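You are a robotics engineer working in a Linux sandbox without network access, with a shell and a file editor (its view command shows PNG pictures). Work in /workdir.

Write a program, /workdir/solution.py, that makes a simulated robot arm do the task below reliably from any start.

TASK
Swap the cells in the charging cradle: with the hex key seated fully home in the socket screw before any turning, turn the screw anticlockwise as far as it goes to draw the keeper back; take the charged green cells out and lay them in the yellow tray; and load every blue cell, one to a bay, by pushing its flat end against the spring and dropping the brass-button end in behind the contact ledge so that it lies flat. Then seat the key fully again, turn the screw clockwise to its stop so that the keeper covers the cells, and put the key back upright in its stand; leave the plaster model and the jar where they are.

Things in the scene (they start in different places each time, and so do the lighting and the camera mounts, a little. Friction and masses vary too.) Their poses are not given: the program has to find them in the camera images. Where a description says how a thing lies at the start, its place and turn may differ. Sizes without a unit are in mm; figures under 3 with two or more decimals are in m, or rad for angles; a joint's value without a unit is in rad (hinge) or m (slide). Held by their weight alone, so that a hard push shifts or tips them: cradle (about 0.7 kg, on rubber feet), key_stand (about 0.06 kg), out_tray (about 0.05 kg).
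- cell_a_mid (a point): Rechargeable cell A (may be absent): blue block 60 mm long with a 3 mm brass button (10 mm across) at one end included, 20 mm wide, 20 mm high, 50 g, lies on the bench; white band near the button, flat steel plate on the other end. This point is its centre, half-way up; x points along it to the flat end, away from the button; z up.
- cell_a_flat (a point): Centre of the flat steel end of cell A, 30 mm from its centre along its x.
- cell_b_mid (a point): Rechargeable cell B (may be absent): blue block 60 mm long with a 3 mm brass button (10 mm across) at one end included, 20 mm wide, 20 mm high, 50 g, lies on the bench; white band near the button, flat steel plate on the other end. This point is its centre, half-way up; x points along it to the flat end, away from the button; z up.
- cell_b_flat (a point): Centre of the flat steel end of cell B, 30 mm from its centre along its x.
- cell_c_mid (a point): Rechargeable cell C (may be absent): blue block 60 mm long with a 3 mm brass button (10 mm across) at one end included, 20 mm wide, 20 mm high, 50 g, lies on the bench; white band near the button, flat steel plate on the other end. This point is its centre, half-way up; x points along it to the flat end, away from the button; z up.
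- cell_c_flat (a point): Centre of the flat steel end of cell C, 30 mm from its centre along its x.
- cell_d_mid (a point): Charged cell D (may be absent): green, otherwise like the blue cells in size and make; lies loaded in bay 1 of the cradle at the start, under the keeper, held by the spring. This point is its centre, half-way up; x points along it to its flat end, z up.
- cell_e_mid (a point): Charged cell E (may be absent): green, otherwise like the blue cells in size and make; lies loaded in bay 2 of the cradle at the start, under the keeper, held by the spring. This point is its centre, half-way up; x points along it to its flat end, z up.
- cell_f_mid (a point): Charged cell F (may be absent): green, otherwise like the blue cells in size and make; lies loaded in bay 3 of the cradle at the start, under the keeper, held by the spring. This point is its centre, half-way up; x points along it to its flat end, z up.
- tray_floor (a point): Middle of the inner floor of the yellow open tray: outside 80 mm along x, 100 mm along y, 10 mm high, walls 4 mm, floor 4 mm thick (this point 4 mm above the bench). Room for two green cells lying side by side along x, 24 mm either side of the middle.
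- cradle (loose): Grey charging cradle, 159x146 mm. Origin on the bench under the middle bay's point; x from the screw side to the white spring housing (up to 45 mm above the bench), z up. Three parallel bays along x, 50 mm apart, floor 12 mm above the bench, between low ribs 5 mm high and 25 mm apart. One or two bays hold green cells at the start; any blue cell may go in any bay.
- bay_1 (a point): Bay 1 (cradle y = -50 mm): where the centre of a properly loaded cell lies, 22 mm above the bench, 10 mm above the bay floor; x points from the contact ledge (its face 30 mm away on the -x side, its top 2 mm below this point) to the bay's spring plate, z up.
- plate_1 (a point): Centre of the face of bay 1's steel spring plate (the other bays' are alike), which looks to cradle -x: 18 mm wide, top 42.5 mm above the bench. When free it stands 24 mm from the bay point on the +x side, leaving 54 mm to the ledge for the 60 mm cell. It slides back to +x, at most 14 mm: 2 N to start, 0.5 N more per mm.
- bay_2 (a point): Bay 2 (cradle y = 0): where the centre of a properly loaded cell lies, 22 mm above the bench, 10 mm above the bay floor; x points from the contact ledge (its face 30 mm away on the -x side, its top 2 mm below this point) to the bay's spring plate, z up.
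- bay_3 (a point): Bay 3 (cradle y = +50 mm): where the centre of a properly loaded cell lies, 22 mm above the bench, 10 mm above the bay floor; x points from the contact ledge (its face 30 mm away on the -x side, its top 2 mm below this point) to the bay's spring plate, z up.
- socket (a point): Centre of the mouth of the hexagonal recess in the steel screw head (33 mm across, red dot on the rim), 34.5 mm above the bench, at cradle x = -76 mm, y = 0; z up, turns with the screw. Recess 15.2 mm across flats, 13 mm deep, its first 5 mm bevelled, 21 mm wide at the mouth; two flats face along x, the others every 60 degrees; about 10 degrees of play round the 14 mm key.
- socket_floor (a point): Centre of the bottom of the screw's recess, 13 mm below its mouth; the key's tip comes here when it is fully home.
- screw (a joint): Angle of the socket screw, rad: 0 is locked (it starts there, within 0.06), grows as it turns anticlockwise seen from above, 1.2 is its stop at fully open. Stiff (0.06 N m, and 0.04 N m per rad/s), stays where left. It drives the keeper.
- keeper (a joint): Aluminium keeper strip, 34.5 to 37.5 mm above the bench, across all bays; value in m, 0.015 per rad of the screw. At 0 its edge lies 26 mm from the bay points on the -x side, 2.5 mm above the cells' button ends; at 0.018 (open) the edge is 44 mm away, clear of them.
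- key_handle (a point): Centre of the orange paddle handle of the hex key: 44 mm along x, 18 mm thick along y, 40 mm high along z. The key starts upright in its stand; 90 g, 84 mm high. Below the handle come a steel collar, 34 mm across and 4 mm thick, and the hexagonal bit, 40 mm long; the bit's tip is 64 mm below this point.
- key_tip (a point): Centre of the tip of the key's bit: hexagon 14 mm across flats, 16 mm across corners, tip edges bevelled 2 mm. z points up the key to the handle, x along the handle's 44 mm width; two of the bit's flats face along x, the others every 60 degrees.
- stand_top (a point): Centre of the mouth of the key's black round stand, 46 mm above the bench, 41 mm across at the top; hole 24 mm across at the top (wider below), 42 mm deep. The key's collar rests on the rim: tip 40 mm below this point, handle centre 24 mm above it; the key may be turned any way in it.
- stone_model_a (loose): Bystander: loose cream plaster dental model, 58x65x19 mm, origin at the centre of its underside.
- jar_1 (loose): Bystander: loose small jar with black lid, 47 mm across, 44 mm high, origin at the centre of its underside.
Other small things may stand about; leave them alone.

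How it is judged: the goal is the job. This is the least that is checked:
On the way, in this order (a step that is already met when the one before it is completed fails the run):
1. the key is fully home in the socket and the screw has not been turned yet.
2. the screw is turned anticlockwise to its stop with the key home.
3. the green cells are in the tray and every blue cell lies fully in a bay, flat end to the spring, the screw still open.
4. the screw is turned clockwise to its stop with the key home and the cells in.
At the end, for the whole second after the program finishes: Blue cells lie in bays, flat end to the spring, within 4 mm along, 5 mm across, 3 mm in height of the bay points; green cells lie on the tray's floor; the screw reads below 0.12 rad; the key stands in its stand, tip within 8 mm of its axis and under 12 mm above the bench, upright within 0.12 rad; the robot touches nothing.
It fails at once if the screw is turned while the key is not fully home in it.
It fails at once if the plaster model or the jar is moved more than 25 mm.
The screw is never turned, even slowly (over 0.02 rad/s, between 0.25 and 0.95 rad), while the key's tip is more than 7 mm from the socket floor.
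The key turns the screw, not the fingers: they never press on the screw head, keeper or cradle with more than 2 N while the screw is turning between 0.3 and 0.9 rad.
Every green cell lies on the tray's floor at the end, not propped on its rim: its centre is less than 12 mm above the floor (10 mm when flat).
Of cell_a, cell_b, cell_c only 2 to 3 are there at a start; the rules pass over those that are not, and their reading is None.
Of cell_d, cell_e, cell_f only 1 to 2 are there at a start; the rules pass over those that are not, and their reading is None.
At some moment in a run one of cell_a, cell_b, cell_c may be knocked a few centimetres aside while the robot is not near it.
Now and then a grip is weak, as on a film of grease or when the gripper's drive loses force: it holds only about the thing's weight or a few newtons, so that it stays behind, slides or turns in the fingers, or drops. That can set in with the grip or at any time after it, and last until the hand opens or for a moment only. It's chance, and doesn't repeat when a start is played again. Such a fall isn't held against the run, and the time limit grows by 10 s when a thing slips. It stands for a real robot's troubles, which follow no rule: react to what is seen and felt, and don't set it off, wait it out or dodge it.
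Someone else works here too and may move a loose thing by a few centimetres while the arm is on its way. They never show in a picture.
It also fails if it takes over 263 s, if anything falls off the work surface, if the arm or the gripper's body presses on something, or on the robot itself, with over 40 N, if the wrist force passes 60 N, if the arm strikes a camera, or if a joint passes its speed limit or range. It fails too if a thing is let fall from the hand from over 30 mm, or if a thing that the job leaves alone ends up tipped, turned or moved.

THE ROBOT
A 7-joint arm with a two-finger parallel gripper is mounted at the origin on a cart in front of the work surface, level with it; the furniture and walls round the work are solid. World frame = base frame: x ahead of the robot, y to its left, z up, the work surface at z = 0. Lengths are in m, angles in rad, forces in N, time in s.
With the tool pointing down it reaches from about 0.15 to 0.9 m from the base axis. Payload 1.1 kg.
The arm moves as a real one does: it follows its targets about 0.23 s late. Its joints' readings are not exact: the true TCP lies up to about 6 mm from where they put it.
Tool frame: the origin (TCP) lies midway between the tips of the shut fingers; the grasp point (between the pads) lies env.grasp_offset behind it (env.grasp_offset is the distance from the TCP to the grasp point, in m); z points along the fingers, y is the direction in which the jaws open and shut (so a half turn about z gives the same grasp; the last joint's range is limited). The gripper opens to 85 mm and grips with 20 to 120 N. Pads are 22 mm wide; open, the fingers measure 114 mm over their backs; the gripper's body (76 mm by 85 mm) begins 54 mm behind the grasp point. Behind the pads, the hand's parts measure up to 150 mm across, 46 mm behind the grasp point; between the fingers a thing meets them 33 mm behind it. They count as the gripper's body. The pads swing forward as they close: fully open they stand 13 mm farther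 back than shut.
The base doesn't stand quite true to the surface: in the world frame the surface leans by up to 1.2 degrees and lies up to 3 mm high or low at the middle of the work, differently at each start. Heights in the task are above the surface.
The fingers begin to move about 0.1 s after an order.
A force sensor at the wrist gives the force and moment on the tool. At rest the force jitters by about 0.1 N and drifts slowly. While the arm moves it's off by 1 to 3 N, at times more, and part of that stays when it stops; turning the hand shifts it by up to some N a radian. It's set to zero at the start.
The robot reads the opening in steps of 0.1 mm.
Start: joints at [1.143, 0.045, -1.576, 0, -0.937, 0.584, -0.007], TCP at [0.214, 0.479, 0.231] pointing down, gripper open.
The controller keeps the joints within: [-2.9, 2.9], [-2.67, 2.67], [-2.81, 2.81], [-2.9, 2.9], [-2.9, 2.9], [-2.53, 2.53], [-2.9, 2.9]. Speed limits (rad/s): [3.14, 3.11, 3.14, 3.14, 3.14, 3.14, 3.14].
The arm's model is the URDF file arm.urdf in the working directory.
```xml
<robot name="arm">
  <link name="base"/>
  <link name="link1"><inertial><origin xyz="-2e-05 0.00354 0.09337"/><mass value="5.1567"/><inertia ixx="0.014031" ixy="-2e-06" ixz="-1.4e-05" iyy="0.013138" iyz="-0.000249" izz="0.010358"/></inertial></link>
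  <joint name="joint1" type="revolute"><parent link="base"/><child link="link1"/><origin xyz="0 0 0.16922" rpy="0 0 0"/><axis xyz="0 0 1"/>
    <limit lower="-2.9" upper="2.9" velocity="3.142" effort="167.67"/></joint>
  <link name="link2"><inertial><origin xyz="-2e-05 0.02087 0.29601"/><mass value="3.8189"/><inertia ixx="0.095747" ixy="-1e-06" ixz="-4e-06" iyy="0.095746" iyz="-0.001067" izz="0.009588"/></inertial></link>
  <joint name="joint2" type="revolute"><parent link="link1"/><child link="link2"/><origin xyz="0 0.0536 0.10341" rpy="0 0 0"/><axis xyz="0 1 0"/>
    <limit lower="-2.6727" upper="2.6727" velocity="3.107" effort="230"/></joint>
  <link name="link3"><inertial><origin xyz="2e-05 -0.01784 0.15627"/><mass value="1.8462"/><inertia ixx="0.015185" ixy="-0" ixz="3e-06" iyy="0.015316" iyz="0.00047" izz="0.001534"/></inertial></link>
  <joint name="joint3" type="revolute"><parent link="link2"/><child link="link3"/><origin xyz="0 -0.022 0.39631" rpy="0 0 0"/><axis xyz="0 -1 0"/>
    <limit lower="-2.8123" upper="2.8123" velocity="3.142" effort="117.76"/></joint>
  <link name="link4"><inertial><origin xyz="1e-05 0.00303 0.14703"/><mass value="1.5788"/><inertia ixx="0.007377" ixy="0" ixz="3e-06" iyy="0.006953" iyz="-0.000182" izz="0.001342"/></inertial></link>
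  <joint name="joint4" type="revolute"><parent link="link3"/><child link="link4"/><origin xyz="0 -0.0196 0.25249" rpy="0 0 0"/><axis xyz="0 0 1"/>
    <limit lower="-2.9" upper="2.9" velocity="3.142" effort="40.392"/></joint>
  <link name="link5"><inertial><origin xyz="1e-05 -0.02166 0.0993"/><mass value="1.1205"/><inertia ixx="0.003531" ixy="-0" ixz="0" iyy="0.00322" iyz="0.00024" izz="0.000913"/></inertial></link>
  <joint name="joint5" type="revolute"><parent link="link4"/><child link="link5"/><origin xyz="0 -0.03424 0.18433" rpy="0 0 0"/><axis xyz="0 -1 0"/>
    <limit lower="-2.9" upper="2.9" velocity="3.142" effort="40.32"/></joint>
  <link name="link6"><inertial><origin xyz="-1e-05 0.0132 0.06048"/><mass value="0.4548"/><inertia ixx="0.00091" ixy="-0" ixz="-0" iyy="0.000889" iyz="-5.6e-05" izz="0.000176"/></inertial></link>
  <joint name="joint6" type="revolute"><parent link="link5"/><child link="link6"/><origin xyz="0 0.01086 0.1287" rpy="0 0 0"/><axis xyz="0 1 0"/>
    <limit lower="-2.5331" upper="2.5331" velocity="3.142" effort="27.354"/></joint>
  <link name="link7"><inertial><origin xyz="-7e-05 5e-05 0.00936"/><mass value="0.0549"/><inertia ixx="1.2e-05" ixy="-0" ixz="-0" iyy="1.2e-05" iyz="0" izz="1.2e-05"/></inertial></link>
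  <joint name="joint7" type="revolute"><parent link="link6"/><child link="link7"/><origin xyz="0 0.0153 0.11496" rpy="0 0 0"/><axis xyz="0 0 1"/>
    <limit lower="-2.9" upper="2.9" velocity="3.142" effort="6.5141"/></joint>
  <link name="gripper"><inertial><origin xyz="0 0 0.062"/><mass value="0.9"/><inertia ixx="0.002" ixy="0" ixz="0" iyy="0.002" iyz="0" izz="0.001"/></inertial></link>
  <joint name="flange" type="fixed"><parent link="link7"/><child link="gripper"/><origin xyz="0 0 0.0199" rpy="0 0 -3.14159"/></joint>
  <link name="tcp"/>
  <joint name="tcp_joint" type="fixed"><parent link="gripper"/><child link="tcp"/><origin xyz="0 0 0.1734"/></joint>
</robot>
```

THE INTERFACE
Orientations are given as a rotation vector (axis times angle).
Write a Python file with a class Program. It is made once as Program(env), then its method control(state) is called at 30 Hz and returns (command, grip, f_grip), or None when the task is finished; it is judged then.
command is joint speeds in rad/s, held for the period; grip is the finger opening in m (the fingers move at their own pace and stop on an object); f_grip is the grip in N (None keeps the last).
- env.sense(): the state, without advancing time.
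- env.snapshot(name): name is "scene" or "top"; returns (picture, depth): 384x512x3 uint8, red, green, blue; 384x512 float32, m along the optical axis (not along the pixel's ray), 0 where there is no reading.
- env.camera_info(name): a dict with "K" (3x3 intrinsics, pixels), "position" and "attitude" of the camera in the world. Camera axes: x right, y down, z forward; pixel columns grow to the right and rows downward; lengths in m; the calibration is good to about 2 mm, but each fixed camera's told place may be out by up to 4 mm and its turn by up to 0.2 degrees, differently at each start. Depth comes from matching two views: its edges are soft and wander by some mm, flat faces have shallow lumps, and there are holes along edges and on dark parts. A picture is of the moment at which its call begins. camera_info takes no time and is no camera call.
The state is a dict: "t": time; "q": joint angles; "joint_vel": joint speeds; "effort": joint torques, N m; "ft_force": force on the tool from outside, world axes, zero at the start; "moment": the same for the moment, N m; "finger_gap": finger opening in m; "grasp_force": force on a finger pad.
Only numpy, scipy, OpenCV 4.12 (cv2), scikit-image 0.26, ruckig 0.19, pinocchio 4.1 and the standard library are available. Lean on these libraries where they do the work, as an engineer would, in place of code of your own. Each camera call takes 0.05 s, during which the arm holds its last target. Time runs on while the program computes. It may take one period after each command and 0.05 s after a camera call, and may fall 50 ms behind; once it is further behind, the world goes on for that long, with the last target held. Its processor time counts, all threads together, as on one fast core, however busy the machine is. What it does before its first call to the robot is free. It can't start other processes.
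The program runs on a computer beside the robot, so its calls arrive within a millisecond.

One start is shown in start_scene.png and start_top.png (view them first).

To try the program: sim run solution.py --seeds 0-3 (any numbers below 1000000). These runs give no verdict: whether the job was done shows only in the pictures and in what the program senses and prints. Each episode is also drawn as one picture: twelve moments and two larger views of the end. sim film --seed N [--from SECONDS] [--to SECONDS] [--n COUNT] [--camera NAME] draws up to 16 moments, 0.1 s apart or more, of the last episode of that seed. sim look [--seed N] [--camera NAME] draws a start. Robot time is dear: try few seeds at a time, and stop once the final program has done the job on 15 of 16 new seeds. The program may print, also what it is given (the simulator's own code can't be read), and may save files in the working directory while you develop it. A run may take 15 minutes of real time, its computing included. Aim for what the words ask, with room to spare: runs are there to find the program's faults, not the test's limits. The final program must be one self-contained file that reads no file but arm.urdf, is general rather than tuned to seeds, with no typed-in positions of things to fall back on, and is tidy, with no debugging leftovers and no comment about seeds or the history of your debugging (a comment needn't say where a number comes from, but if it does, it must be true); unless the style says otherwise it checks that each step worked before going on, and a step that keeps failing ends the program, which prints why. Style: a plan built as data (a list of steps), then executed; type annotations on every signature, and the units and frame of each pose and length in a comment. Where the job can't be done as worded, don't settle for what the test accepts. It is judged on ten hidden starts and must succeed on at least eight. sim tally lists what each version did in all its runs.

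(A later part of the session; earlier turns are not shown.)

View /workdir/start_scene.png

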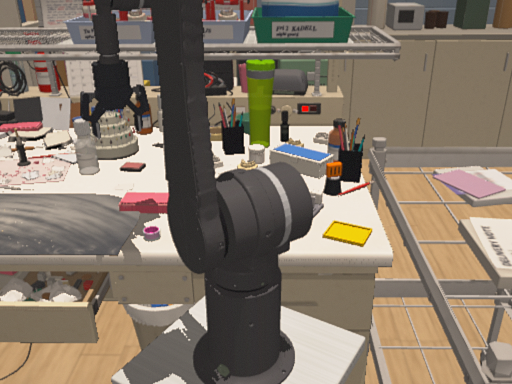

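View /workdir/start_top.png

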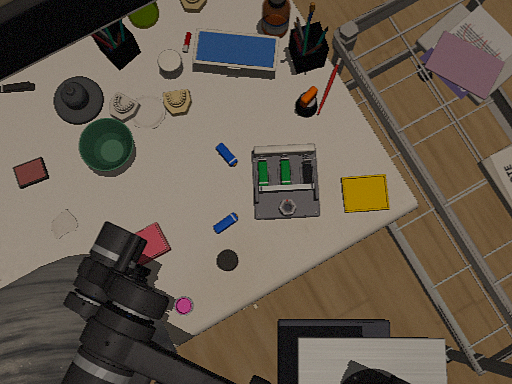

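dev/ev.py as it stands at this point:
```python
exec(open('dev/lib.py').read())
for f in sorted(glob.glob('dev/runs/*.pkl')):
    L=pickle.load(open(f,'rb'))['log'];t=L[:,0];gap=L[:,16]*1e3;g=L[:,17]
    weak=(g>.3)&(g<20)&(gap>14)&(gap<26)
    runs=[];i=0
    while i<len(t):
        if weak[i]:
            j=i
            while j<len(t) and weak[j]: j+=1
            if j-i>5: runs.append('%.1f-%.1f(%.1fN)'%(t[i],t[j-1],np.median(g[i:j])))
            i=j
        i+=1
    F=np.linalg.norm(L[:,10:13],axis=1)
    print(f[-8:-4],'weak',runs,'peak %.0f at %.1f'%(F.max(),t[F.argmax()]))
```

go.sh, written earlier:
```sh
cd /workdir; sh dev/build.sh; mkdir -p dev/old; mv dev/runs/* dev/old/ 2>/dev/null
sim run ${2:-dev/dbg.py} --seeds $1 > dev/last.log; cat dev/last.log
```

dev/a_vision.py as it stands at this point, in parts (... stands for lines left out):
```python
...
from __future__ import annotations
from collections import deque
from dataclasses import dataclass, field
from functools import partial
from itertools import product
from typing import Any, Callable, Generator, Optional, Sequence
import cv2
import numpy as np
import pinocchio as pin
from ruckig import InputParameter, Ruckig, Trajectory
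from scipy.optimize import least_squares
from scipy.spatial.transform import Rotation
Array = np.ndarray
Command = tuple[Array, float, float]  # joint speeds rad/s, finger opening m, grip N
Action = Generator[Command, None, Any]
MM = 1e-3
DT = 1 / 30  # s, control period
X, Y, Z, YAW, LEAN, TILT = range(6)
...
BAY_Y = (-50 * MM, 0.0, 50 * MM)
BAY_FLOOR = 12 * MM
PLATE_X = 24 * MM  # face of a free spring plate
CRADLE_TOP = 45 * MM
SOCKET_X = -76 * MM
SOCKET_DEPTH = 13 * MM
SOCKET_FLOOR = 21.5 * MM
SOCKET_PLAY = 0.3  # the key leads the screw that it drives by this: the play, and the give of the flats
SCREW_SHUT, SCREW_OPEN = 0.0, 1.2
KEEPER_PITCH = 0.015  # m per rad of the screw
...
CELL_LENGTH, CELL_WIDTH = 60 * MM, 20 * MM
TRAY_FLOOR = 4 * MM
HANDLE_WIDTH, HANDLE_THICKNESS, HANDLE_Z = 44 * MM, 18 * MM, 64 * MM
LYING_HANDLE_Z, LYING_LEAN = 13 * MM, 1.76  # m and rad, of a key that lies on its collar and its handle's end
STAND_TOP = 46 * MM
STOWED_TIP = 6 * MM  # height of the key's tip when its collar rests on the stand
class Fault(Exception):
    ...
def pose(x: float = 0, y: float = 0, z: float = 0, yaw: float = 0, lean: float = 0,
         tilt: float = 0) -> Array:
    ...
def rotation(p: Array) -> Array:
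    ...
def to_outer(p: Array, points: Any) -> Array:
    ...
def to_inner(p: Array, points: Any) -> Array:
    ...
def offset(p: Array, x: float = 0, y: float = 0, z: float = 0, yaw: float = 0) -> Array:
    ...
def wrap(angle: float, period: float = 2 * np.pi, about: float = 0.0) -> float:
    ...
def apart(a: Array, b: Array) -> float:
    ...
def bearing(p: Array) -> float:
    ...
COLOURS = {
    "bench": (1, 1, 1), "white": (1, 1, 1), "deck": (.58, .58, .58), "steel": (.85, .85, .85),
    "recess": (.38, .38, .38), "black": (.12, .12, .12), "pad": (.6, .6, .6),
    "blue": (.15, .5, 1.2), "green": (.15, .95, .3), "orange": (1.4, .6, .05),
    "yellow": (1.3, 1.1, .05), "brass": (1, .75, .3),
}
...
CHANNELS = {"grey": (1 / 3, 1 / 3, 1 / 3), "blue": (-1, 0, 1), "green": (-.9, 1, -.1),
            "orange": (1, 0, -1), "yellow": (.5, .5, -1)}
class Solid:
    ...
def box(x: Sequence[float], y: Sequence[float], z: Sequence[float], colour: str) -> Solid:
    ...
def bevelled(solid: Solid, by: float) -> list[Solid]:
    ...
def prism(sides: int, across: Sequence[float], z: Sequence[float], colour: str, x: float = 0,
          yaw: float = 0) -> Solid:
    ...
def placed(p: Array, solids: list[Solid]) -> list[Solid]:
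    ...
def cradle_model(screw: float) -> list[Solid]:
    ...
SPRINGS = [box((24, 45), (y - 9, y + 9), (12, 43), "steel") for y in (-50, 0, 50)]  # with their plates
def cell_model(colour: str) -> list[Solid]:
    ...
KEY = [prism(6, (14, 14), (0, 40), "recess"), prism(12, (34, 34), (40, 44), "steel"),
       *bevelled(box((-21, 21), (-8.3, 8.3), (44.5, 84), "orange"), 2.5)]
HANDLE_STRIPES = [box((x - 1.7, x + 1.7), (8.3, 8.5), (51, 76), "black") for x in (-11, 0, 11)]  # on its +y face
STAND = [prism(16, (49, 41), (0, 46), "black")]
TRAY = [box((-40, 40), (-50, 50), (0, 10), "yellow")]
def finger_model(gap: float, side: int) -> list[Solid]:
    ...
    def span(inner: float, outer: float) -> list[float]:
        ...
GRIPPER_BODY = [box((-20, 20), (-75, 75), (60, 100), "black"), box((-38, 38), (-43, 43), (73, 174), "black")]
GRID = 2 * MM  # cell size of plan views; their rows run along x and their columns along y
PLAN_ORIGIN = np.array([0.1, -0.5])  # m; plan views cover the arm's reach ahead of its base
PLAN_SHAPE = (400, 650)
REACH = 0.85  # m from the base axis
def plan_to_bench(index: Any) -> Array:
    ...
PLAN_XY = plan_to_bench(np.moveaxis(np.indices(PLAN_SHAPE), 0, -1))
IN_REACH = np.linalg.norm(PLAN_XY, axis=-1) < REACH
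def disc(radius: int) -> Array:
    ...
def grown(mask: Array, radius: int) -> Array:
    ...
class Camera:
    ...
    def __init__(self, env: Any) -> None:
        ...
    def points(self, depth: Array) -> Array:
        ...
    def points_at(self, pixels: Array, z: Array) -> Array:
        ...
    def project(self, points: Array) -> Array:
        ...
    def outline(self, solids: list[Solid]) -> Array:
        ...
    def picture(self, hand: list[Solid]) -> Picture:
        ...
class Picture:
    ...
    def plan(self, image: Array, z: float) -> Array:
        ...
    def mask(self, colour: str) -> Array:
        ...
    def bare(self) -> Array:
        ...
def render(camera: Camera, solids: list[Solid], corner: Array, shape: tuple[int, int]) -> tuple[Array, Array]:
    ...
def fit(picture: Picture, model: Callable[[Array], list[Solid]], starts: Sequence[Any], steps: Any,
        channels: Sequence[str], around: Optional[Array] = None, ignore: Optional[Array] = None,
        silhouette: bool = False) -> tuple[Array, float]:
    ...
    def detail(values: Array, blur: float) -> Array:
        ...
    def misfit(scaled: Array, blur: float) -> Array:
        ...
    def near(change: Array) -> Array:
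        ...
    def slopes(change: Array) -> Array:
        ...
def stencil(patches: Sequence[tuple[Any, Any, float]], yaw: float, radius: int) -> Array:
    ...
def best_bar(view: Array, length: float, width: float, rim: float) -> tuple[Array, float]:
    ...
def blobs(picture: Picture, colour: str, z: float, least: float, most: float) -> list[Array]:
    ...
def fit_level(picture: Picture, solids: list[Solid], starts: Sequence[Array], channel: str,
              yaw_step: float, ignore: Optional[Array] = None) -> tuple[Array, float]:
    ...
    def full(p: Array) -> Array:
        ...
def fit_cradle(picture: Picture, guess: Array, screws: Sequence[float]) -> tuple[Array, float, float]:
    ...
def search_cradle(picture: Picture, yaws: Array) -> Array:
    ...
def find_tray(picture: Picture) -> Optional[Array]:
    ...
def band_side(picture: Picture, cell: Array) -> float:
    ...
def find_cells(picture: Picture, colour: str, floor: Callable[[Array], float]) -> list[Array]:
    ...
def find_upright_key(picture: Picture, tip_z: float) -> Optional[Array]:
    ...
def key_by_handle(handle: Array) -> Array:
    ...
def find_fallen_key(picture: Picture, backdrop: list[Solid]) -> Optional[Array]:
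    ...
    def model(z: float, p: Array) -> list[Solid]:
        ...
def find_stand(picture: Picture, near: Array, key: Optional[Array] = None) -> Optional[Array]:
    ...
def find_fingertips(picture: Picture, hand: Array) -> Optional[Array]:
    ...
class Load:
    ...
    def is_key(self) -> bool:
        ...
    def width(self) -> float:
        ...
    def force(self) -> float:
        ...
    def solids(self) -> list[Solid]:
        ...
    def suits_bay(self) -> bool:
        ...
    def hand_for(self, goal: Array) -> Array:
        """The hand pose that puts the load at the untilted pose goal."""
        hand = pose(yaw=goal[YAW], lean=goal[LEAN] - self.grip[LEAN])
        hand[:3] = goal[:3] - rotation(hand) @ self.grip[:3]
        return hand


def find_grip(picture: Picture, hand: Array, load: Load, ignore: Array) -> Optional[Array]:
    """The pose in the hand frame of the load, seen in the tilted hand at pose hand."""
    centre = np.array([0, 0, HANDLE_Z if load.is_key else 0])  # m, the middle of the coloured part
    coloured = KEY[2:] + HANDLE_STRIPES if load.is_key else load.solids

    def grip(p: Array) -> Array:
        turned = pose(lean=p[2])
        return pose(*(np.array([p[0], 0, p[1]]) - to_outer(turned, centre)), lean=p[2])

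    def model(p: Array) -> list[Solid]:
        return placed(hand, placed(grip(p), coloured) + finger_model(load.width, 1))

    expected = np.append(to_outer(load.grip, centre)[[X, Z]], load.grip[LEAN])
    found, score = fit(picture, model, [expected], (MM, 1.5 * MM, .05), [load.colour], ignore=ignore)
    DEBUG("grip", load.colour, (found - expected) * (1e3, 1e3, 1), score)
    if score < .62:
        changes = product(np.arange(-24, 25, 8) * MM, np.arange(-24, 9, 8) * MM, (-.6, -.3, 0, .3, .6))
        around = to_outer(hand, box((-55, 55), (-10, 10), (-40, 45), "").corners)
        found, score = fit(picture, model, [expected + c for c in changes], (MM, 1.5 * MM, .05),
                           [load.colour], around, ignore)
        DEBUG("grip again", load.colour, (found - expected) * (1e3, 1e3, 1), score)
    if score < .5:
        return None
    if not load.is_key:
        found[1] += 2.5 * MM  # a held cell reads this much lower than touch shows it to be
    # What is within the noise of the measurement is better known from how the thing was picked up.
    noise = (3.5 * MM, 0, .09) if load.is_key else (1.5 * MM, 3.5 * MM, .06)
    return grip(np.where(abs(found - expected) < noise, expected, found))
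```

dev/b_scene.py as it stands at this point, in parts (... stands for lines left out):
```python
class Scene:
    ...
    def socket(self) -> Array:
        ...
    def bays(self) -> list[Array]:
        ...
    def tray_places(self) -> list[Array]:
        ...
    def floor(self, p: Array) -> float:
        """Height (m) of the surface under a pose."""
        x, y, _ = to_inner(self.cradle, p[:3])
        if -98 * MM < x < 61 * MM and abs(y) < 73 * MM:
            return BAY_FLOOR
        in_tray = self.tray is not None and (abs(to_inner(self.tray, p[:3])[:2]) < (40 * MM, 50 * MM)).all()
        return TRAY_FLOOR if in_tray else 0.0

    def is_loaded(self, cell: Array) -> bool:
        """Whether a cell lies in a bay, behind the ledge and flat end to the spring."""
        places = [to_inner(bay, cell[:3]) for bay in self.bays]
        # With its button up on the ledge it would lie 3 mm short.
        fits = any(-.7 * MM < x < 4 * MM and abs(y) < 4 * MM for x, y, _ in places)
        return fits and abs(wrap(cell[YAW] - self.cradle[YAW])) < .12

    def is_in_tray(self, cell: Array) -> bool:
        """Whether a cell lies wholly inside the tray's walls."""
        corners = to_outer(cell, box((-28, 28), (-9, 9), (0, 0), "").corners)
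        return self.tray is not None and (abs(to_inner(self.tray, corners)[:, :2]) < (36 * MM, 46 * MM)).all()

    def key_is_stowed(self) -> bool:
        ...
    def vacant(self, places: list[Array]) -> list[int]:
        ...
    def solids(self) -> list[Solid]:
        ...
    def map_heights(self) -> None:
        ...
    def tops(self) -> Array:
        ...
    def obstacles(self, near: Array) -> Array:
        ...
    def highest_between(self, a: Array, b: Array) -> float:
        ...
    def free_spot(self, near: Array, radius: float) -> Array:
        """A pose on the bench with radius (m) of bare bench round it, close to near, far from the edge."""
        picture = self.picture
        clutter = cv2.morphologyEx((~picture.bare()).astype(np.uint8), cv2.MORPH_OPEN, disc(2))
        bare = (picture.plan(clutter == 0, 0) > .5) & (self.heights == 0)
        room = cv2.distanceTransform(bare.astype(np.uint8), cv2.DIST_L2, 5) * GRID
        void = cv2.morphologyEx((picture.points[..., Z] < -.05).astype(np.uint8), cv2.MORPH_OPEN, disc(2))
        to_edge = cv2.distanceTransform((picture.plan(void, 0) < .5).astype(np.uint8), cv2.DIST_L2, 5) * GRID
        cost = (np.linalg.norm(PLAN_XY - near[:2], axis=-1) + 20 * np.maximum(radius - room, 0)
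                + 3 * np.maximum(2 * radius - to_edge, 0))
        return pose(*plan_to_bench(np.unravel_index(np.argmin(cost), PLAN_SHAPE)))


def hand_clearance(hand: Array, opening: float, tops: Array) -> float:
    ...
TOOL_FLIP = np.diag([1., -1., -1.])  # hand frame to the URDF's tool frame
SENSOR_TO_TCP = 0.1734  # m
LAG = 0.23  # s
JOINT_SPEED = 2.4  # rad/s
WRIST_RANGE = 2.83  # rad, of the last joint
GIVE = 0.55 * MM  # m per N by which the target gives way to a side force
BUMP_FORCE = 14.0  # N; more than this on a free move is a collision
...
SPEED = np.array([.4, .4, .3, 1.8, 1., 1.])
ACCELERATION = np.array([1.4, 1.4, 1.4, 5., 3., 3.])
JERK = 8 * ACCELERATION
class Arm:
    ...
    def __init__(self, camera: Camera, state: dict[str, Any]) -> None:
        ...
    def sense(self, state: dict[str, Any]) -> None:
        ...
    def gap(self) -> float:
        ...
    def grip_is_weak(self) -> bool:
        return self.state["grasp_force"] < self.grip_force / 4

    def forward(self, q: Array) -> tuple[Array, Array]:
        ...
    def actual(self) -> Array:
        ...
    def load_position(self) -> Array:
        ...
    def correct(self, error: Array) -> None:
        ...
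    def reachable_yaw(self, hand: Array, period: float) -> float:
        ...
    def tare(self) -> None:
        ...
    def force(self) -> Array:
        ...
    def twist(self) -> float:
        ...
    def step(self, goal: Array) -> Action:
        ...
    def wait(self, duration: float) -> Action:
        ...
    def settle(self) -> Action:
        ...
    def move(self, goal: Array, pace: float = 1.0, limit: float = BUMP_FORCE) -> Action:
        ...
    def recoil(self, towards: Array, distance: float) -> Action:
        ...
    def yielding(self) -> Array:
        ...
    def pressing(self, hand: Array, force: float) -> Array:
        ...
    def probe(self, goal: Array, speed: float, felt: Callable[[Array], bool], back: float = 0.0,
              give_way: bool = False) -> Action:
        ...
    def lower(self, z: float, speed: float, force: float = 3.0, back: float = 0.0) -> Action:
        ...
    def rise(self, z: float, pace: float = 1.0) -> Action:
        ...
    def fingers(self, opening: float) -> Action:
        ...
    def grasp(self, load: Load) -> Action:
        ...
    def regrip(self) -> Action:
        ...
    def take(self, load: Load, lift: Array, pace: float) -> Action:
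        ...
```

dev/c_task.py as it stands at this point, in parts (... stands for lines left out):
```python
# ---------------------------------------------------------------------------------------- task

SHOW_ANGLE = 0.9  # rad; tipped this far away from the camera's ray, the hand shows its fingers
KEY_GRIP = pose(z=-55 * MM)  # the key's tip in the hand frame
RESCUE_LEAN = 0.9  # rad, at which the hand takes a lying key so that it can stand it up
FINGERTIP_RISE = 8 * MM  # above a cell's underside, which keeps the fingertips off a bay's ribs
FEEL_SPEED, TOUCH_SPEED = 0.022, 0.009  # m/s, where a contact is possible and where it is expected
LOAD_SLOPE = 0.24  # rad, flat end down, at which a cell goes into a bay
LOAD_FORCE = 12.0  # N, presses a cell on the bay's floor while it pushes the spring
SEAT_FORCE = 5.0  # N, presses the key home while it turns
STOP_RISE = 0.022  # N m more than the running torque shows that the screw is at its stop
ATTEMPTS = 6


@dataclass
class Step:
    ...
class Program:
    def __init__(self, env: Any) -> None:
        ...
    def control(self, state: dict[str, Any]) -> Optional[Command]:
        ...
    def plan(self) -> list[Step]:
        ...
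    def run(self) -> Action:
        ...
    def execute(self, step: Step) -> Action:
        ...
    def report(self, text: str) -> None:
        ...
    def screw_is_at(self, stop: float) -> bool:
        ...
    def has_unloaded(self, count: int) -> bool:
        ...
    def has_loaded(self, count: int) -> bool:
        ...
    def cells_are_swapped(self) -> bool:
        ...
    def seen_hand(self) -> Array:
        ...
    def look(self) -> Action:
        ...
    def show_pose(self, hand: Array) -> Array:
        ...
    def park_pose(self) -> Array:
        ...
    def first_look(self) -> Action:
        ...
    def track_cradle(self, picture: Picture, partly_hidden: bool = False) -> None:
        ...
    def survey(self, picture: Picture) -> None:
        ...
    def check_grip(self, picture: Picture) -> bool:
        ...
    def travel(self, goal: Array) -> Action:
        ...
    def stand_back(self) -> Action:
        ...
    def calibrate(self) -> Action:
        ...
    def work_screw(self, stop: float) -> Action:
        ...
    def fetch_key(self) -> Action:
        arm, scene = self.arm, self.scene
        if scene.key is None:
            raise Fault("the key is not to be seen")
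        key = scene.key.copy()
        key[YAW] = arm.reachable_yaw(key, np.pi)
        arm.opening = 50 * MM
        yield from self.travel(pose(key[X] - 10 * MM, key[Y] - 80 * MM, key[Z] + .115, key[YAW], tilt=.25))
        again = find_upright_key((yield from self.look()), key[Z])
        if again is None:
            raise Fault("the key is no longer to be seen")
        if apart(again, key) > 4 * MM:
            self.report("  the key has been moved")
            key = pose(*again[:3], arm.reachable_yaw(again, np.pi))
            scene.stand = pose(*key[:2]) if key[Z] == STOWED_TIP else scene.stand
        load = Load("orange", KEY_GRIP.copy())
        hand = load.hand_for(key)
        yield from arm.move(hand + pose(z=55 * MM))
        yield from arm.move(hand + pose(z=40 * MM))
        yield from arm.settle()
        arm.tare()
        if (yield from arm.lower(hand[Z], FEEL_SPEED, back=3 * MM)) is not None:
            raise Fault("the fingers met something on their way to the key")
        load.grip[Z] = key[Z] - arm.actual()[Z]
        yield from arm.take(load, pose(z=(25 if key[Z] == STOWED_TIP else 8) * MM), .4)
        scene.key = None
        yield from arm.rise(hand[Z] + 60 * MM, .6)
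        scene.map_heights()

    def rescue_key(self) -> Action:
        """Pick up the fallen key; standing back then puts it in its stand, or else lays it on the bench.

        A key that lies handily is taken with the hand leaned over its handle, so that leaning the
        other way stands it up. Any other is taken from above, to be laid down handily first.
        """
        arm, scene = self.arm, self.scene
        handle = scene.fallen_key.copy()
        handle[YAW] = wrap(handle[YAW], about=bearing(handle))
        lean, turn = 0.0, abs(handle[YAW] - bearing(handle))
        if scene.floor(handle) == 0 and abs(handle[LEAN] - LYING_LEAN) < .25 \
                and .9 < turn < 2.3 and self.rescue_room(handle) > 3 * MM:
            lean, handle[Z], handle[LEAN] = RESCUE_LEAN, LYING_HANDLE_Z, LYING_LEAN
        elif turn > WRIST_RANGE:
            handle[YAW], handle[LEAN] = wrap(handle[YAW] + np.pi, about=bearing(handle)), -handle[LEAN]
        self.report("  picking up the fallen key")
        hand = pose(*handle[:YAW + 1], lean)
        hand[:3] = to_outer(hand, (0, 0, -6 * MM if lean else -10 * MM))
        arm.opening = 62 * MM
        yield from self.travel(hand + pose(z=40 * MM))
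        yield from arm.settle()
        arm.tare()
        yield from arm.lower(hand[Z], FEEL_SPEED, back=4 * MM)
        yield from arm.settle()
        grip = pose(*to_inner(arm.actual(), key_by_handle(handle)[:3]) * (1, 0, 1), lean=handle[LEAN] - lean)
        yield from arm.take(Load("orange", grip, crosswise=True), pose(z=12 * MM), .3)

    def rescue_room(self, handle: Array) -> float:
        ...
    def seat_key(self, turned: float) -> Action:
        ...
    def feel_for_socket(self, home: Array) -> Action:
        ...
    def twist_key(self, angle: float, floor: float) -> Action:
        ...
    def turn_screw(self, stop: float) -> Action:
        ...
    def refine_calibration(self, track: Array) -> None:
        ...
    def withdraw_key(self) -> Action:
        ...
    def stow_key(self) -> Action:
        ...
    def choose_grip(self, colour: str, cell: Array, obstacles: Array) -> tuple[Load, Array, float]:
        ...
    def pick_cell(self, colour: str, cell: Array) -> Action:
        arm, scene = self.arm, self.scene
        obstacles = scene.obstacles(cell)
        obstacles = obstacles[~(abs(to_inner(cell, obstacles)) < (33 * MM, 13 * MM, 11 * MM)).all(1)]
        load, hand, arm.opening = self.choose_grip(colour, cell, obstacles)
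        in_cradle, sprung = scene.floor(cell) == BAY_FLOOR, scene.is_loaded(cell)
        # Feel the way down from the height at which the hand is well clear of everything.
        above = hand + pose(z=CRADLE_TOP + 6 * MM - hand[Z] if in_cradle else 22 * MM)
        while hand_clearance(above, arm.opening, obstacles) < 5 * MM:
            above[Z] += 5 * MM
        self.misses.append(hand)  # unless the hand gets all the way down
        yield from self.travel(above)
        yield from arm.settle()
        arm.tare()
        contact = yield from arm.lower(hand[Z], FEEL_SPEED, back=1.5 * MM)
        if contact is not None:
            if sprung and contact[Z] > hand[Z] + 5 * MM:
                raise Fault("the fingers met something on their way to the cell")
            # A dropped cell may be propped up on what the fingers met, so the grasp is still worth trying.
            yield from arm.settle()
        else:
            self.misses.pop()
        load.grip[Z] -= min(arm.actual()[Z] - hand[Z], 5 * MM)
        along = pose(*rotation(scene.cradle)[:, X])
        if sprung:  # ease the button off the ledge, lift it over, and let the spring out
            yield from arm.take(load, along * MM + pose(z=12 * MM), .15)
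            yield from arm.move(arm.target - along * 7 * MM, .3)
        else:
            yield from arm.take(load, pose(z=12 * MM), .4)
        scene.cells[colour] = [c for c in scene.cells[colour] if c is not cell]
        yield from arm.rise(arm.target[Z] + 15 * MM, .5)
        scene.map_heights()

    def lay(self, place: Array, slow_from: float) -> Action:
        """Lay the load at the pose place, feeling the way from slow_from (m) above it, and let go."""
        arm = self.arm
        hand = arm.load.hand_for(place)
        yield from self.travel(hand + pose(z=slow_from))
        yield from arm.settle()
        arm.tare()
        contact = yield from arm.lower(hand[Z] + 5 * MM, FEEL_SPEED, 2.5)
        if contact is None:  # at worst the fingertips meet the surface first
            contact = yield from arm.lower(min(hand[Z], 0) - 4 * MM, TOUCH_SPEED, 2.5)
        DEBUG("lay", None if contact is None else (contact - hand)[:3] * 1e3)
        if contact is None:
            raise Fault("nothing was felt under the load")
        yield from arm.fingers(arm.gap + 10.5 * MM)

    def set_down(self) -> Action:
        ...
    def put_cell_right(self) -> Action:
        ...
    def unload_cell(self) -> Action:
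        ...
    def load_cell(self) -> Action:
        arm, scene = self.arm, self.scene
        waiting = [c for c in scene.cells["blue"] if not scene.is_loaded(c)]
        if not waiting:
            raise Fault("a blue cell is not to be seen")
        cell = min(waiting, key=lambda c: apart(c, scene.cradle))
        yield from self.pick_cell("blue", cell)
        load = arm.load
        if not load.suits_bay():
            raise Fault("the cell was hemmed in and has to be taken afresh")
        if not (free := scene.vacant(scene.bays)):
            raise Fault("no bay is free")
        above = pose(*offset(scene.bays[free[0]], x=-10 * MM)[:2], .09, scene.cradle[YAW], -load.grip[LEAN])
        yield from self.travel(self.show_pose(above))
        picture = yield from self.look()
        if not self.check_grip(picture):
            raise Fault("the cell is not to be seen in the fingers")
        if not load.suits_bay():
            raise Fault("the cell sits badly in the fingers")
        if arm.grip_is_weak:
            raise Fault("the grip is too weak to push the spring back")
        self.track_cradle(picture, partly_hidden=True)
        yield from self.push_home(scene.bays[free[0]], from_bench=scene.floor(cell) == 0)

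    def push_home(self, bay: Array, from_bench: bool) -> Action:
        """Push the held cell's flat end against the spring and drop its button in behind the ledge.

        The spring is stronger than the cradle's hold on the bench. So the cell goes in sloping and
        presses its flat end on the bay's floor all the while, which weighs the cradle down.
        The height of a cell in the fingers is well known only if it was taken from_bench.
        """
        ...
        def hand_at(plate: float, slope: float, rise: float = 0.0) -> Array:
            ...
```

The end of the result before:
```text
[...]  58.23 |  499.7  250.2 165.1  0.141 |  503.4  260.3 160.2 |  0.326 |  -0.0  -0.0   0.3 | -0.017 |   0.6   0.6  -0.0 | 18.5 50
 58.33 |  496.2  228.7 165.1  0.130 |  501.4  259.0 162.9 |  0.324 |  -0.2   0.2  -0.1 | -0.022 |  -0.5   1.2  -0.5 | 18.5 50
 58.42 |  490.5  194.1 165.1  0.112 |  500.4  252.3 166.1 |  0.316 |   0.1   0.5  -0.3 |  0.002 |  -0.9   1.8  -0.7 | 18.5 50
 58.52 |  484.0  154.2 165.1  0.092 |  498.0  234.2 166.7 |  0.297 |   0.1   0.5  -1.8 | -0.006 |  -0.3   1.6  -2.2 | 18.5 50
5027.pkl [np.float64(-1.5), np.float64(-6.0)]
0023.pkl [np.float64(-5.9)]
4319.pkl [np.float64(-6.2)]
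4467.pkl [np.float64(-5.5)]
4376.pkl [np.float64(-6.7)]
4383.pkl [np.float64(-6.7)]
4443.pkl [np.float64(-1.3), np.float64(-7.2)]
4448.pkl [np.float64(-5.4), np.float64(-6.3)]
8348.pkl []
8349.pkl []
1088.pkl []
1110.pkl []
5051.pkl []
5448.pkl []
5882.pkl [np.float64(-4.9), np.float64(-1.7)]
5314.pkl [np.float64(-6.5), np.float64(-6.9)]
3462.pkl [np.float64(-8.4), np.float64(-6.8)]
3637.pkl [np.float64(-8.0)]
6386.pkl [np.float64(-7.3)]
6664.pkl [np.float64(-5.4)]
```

```bash
cd /workdir && python - <<'E'
exec(open('dev/ed.py').read())
edit('dev/a_vision.py',[('''

def find_grip(''','''
    def hand_in_bay(self, bay: Array, heel: float, slope: float, rise: float = 0.0) -> Array:
        """The hand pose that puts a cell's heel, the lower edge of its flat end, on a bay's floor.

        heel is its x in the bay's frame and rise its height above the floor, m; slope (rad) lifts the button.
        """
        cell = pose(*to_outer(bay, (heel, 0, rise - CELL_WIDTH / 2)), bay[YAW], slope)
        cell[:3] = to_outer(cell, (-CELL_LENGTH / 2, 0, CELL_WIDTH / 2))
        return self.hand_for(cell)


def find_grip(''')])
edit('dev/b_scene.py',[
("self.grip_force / 4","self.grip_force / 2"),
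(("    def is_loaded","    def is_in_tray"),'''    def is_in_bay(self, cell: Array, short: float = 8 * MM, aside: float = 8 * MM) -> bool:
        """Whether a cell lies along a bay, flat end to the spring, at most short of its place and aside from it, m."""
        places = [to_inner(bay, cell[:3]) for bay in self.bays]
        fits = any(-short < x < 4 * MM and abs(y) < aside for x, y, _ in places)
        return fits and abs(wrap(cell[YAW] - self.cradle[YAW])) < .12

    def is_loaded(self, cell: Array) -> bool:
        """With its button up on the ledge a cell lies 3 mm short, and up on a rib it lies aside."""
        return self.is_in_bay(cell, .5 * MM, 3.5 * MM)

'''),
("""        cost = (np.linalg.norm(PLAN_XY - near[:2], axis=-1) + 20 * np.maximum(radius - room, 0)
                + 3 * np.maximum(2 * radius - to_edge, 0))
""","""        to_tall = cv2.distanceTransform((self.heights < 55 * MM).astype(np.uint8), cv2.DIST_L2, 5) * GRID
        cost = (np.linalg.norm(PLAN_XY - near[:2], axis=-1) + 20 * np.maximum(radius - room, 0)
                + 3 * np.maximum(2 * radius - to_edge, 0) + 5 * np.maximum(radius + 45 * MM - to_tall, 0))
"""),
("close to near, far from the edge.","close to near.\n\n        It keeps away from the bench's edge and from things tall enough to be in the hand's way.\n        "),
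])
edit('dev/c_task.py',[
("LOAD_SLOPE = 0.24  # rad, flat end down, at which a cell goes into a bay\n","""LOAD_SLOPE = 0.22  # rad, flat end down, at which a cell goes into and out of a bay
FREE_HEEL = PLATE_X - CELL_WIDTH * np.sin(LOAD_SLOPE)  # m along the bay, of a sloping cell that just touches the plate
"""),
("scene.floor(cell) == BAY_FLOOR, scene.is_loaded(cell)","scene.floor(cell) == BAY_FLOOR, scene.is_in_bay(cell)"),
("if sprung and contact[Z] > hand[Z] + 5 * MM:","if scene.is_loaded(cell) and contact[Z] > hand[Z] + 5 * MM:"),
(("        along = pose(*rotation(scene.cradle)[:, X])","        else:\n            yield from arm.take"),'''        if sprung:
            yield from arm.grasp(load)
            yield from self.peel_out(pose(*arm.load_position(), hand[YAW]))
'''),
('''    def lay(self''','''    def peel_out(self, cell: Array) -> Action:
        """Free the grasped cell, which the spring holds at this pose.

        Pulled straight up it would take the cradle along. So its heel keeps the cradle down while
        the button swings up over the ledge, and while it then slides back to let the spring out.
        """
        arm = self.arm
        load, start = arm.load, arm.target.copy()
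        heel, slope, back = CELL_LENGTH / 2, LOAD_SLOPE + .05, FREE_HEEL - 5 * MM  # the pads and the arm give a little
        arm.sink = 0.0
        for t in np.arange(0, 2.1, DT):
            hand = load.hand_in_bay(cell, np.interp(t, (1, 1.8), (heel, back)), np.interp(t, (0, .9), (0, slope)))
            yield from arm.step(arm.pressing(hand, PEEL_FORCE))
        DEBUG("peeled", (arm.actual() - hand)[:3] * 1e3, arm.force())
        if (yield from arm.probe(arm.target + pose(z=12 * MM), FEEL_SPEED, lambda force: force[Z] < -3.5)) is not None:
            yield from arm.move(start, .2, np.inf)
            yield from arm.fingers(30 * MM)
            raise Fault("the cell does not come free of the cradle")

    def lay(self'''),
("SEAT_FORCE = 5.0","PEEL_FORCE = 5.0  # N, keeps the cradle down while a cell is taken out\nSEAT_FORCE = 5.0"),
])
s=open('dev/c_task.py').read()
s=s[:s.index("    def push_home")]+'''    def find_heel_rest(self, bay: Array, from_bench: bool) -> Action:
        """Bring the held, sloping cell against the bay's spring plate and down on its floor; returns the bay as felt.

        The height of a cell in the fingers is well known only if it was taken from_bench.
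        """
        arm = self.arm
        rest = arm.load.hand_in_bay(bay, FREE_HEEL, LOAD_SLOPE)
        along, across, over_ribs = pose(*rotation(bay)[:, X]), pose(*rotation(bay)[:, Y]), pose(z=7 * MM)
        start = rest - along * 3 * MM + over_ribs
        yield from arm.move(start + pose(z=45 * MM))
        yield from arm.move(start + pose(z=30 * MM), .6)
        yield from arm.settle()
        arm.tare()
        if (yield from arm.lower(start[Z], FEEL_SPEED, back=2 * MM)) is not None:
            raise Fault("the cell met something above the bay")
        touch = yield from arm.probe(start + along * 10 * MM, TOUCH_SPEED, lambda force: force @ along[:3] < -1.2)
        if touch is None:
            yield from arm.move(start)
            raise Fault("the spring plate was not felt")
        late = (touch - rest) @ along
        DEBUG("plate", late * 1e3, arm.felt)
        rest += along * late
        # The floor is where it is expected, or else the lowest of what is felt across the bay: the rest is rib.
        heights: dict[float, float] = {}  # m above the expected floor, by m across the bay
        for trial in (0, 3 * MM, -3 * MM, None):
            aside = min(heights, key=lambda a: heights[a] + abs(a) / 2) if trial is None else trial
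            yield from arm.rise(rest[Z] + over_ribs[Z], .3)
            yield from arm.move(rest + across * aside + over_ribs, .3)
            contact = yield from arm.probe(arm.target - pose(z=17 * MM), TOUCH_SPEED, lambda force: force[Z] > 4.5)
            DEBUG("floor", None if contact is None else (contact - rest)[:3] * 1e3, arm.felt)
            if contact is None:
                yield from arm.move(start, .3)
                raise Fault("the bay's floor was not felt")
            heights[aside] = contact[Z] - rest[Z]
            if from_bench and trial == 0 and heights[aside] < 2.7 * MM:
                break
        return offset(bay, late, aside, heights[aside])

    def push_home(self, bay: Array) -> Action:
        """Push the sloping cell's flat end against the spring, then drop its button in behind the ledge.

        The spring is about as strong as the cradle's hold on the bench. So the heel presses on the
        bay's floor all the while, which weighs the cradle down, and the cell rolls level about it.
        """
        arm = self.arm
        load, along = arm.load, rotation(bay)[:, X]
        heel = CELL_LENGTH / 2 + 2.5 * MM  # leaves the button clear of the ledge
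        # The arm is soft sideways, so its target has to lead it until it is really there.
        lead = FREE_HEEL - heel  # m
        for _ in range(round(5 / DT)):
            short = (load.hand_in_bay(bay, heel, LOAD_SLOPE) - arm.actual())[:3] @ along
            if short < MM:
                break
            lead = min(lead + np.clip(4 * short, 5 * MM, 16 * MM) * DT, 18 * MM)
            yield from arm.step(arm.pressing(load.hand_in_bay(bay, heel + lead, LOAD_SLOPE), LOAD_FORCE))
        else:
            yield from arm.move(load.hand_in_bay(bay, FREE_HEEL - 3 * MM, LOAD_SLOPE, 7 * MM), .2, np.inf)
            raise Fault("the cell does not push the spring back")
        DEBUG("pushed", lead * 1e3, arm.force())
        for t in np.arange(0, 1.5, DT):  # a little lead is enough to hold the spring
            hand = load.hand_in_bay(bay, heel + np.interp(t, (0, .3), (lead, 4 * MM)),
                                    np.interp(t, (.1, 1.2), (LOAD_SLOPE, -.02)))
            yield from arm.step(arm.pressing(hand, LOAD_FORCE * 2 / 3))
        DEBUG("loaded", (arm.actual() - load.hand_in_bay(bay, heel, 0))[:3] * 1e3, arm.force())
        yield from arm.move(load.hand_in_bay(bay, CELL_LENGTH / 2, 0, MM), .3, np.inf)
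        yield from arm.wait(LAG / 2)
        yield from arm.fingers(30 * MM)
'''
s=s.replace("        yield from self.push_home(scene.bays[free[0]], from_bench=scene.floor(cell) == 0)\n","        bay = yield from self.find_heel_rest(scene.bays[free[0]], from_bench=scene.floor(cell) == 0)\n        yield from self.push_home(bay)\n")
open('dev/c_task.py','w').write(s)
E
sh dev/go.sh 14,15; python dev/ev.py; grep -hE "weak|floor|plate|peeled|pushed|loaded|lay |choose|survey|cradle \[|^[0-9]" dev/runs/*.txt | cut -c1-150
```

```text
seed 14: ran (189.42 s, 6.47 s of it while the program computed)
  peaks (forces smoothed over 0.04 s; joint_speed as a share of its limit): {'wrist_N': 32.89, 'joint_speed': 0.73}; upsets: ['cell_c knocked at 46.0 s']
  printed:
    dev/runs/1799227261350
       1.5 s  match the arm to the camera
      13.5 s  open the keeper
      50.5 s  lay green cell 1 in the tray
      67.9 s  load blue cell 1
      92.3 s  load blue cell 2
     113.3 s  load blue cell 3
     119.1 s    the cell was hemmed in and has to be taken afresh
     127.7 s  load blue cell 3
     150.6 s  shut the keeper
     187.3 s  finished
seed 15: ran (168.97 s, 5.82 s of it while the program computed)
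  peaks (forces smoothed over 0.04 s; joint_speed as a share of its limit): {'wrist_N': 31.77, 'joint_speed': 0.72}; upsets: ['cell_c knocked at 32.9 s']
  printed:
    dev/runs/1799227261344
       1.6 s  match the arm to the camera
      13.0 s  open the keeper
      48.0 s  lay green cell 1 in the tray
      64.0 s  load blue cell 1
      88.2 s  load blue cell 2
     111.0 s  load blue cell 3
     132.4 s  shut the keeper
     166.8 s  finished
seed 14 drawn, picture: /workdir/pics/film_40_14.png
seed 15 drawn, picture: /workdir/pics/film_40_15.png
2 run
1344 weak ['53.1-53.4(3.3N)', '69.8-71.1(5.1N)'] peak 33 at 105.7
1350 weak ['73.7-74.9(4.0N)'] peak 33 at 147.2
        1.6 cradle [-0.0084, 0.0004] -0.0001 -0.0012 0.7211
        1.6 survey [[1.6828, -49.7803]] []
1.6 match the arm to the camera
        13.0 cradle [-0.0211, 0.0059] -0.0002 -0.0056 0.7203
        13.0 survey [[2.0571, -49.8097]] []
13.0 open the keeper
        24.1 cradle [0.0056, 0.0289] 0.0031 -0.0151 0.7068
        48.0 cradle [0.5859, 0.1264] 0.0 1.2035 0.7248
        48.0 survey [[0.831, -49.9474]] []
48.0 lay green cell 1 in the tray
        48.0 choose 6.42 [-0.006, 0.0, 0.002, 0.0, -0.0, 0.0] 0.042
        54.9 peeled [1.9022, 0.1237, -0.5768] [1.1535, 0.0302, -0.5552]
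        60.4 lay [0.6547, -0.0819, 5.9731]
        64.0 cradle [0.0585, 0.1544] 0.0047 1.1951 0.7052
        64.0 survey [] [[-0.7041, -21.8375]]
64.0 load blue cell 1
        64.0 choose 6.42 [-0.006, 0.0, 0.002, 0.0, -0.0, 0.0] 0.042
        70.2 weak at lift
        75.7 cradle [0.001, 0.0001] -0.0 1.1951 0.693
        80.4 plate -0.4524 [-2.0329, -0.3218, -1.2916]
        81.5 floor [0.7925, 0.3523, 0.7396] [-4.1444, -0.0822, 7.3997]
        83.2 pushed 12.0664 [-21.5515, -2.3777, 17.2471]
        84.7 loaded [-0.6054, 0.3534, 1.0314] [-13.3882, -1.0871, 18.9127]
        88.2 cradle [-0.009, 0.0045] -0.0005 1.2004 0.7225
        88.2 survey [[0.0206, -49.0814]] [[-0.8982, -21.8867]]
88.2 load blue cell 2
        88.2 choose 5.22 [-0.0061, 0.0, 0.0005, 0.0, 0.3, 0.0] 0.042
        98.4 cradle [-0.2525, -0.0584] 0.0008 1.1883 0.6996
        103.0 plate -1.508 [-2.1295, -0.7333, -0.0038]
        104.1 floor [1.0195, 0.4621, 2.2112] [-4.1095, 0.781, 7.8699]
        105.6 pushed 10.0127 [-20.7864, 3.4013, 21.3386]
        107.1 loaded [1.5487, -1.6187, 0.9014] [-14.2097, 3.6922, 23.7934]
        111.0 cradle [2.084, -0.6787] -0.012 1.249 0.7385
        111.0 survey [[0.491, -48.6886], [-0.1341, -0.7233]] [[-0.8954, -21.8064]]
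111.0 load blue cell 3
        111.0 choose 6.42 [-0.006, 0.0, 0.002, 0.0, -0.0, 0.0] 0.042
        119.7 cradle [0.7287, 0.2003] 0.004 1.3129 0.6732
        124.5 plate -0.5158 [-1.9007, -0.8465, -1.4192]
        125.6 floor [0.6895, 0.5004, 0.7718] [-4.5003, 0.2129, 7.7378]
        127.2 pushed 10.946 [-21.7658, 1.976, 16.2921]
        128.7 loaded [-0.5979, 0.3221, 1.084] [-15.0374, 3.0302, 19.0071]
        132.4 cradle [-0.1023, 0.0557] 0.0025 1.26 0.7495
        132.4 survey [[0.3399, 50.2726], [0.3589, -48.7203], [0.4531, -0.7628]] [[-0.723, -21.8625]]
132.4 shut the keeper
        143.4 cradle [-0.6616, 0.0752] 0.0027 1.1724 0.7126
        166.8 cradle [-0.6914, 0.0663] 0.0028 -0.0254 0.7535
        166.8 survey [[1.7482, 50.1621], [1.5223, -48.7274], [1.8129, -0.6232]] [[-0.7996, -21.851]]
166.8 finished
        1.5 cradle [-0.0658, -0.0569] 0.002 0.0383 0.7565
        1.5 survey [[2.0713, 50.0157]] []
1.5 match the arm to the camera
        13.5 cradle [0.0502, 0.0461] -0.0008 0.0426 0.7545
        13.5 survey [[2.0326, 50.0097]] []
13.5 open the keeper
        25.4 cradle [-0.0913, -0.276] 0.0008 0.0442 0.7545
        50.5 cradle [-0.0561, -0.0214] -0.0009 1.2355 0.7547
        50.5 survey [[1.5225, 50.1508]] []
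50.5 lay green cell 1 in the tray
        50.5 choose 6.42 [-0.006, 0.0, 0.002, 0.0, -0.0, 0.0] 0.042
        57.8 peeled [2.5524, 0.4556, -0.3417] [1.1806, 0.2812, 0.1351]
        64.4 lay [0.6771, -0.0231, 0.8849]
        67.9 cradle [-0.0268, -0.0062] 0.0016 1.2489 0.7595
        67.9 survey [] [[-0.5347, -20.5186]]
67.9 load blue cell 1
        67.9 choose 6.42 [-0.006, 0.0, 0.002, 0.0, -0.0, 0.0] 0.042
        74.0 weak at lift
        79.4 cradle [0.0115, -0.1885] -0.001 1.2329 0.7733
        84.2 plate 0.7456 [-1.5062, -0.2565, -0.2244]
        85.4 floor [0.8873, 0.1767, 0.3801] [-4.1021, -0.633, 6.7894]
        87.0 pushed 10.9077 [-21.6609, -1.2444, 16.6312]
        88.5 loaded [-0.2262, -0.2367, 0.9728] [-15.011, 4.0907, 19.2901]
        92.3 cradle [-0.1436, 0.0077] -0.0006 1.2484 0.7546
        92.3 survey [[1.1088, -49.0621]] [[-0.2514, -20.6313]]
92.3 load blue cell 2
        92.3 choose 6.42 [-0.006, 0.0, 0.002, 0.0, -0.0, 0.0] 0.042
        100.2 cradle [0.3046, -0.1136] -0.0002 1.2601 0.7694
        105.1 plate 0.5163 [-1.4896, -0.2892, -0.7437]
        106.3 floor [0.7487, 0.0775, -0.1086] [-3.5898, -0.4161, 4.9057]
        107.9 pushed 10.8114 [-22.1815, -0.8238, 16.3824]
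        109.4 loaded [-0.0084, -0.3027, 0.8766] [-14.4507, 2.1849, 18.4364]
        113.3 cradle [-0.0505, 0.0852] -0.0002 1.2565 0.7514
        113.3 survey [[0.9997, 0.5072], [1.1742, -49.1042]] [[-0.6072, -20.5118]]
113.3 load blue cell 3
        113.3 choose 2.4 [0.002, 0.0, 0.0064, 0.0, 0.3, 0.0] 0.074
119.1   the cell was hemmed in and has to be taken afresh
        124.5 lay [0.5189, 0.5036, 0.968]
        127.7 cradle [-0.1059, 0.0175] -0.0001 1.2449 0.7531
        127.7 survey [[0.7883, 0.4489], [0.9937, -49.1051]] [[-0.5149, -20.5298]]
127.7 load blue cell 3
        127.7 choose 6.42 [-0.006, 0.0, 0.002, 0.0, -0.0, 0.0] 0.042
        136.8 cradle [2.0773, 0.7224] 0.009 1.3527 0.7749
        141.7 plate 1.6997 [-1.5906, 0.6543, -0.4208]
        143.7 floor [0.7896, 0.1111, -7.4509] [-0.9927, 0.8613, 5.4851]
        145.3 pushed 11.7982 [-14.9153, -0.3962, 12.5295]
        146.8 loaded [2.608, 0.4886, 3.9472] [-12.6448, -0.6561, 28.1401]
        150.6 cradle [0.0543, 0.0577] -0.0 1.2544 0.7525
        150.6 survey [[0.8654, 50.3851], [0.924, 0.3747], [1.0627, -49.1897]] [[-0.5249, -20.486]]
150.6 shut the keeper
        162.5 cradle [-0.0728, -0.3242] 0.0019 1.2631 0.7436
        187.3 cradle [0.0001, 0.0004] 0.0 -0.0 0.7337
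        187.3 survey [[1.8751, 50.3809], [2.1812, 0.4583], [2.0918, -49.1259]] [[-0.6174, -20.5081]]
187.3 finished
```

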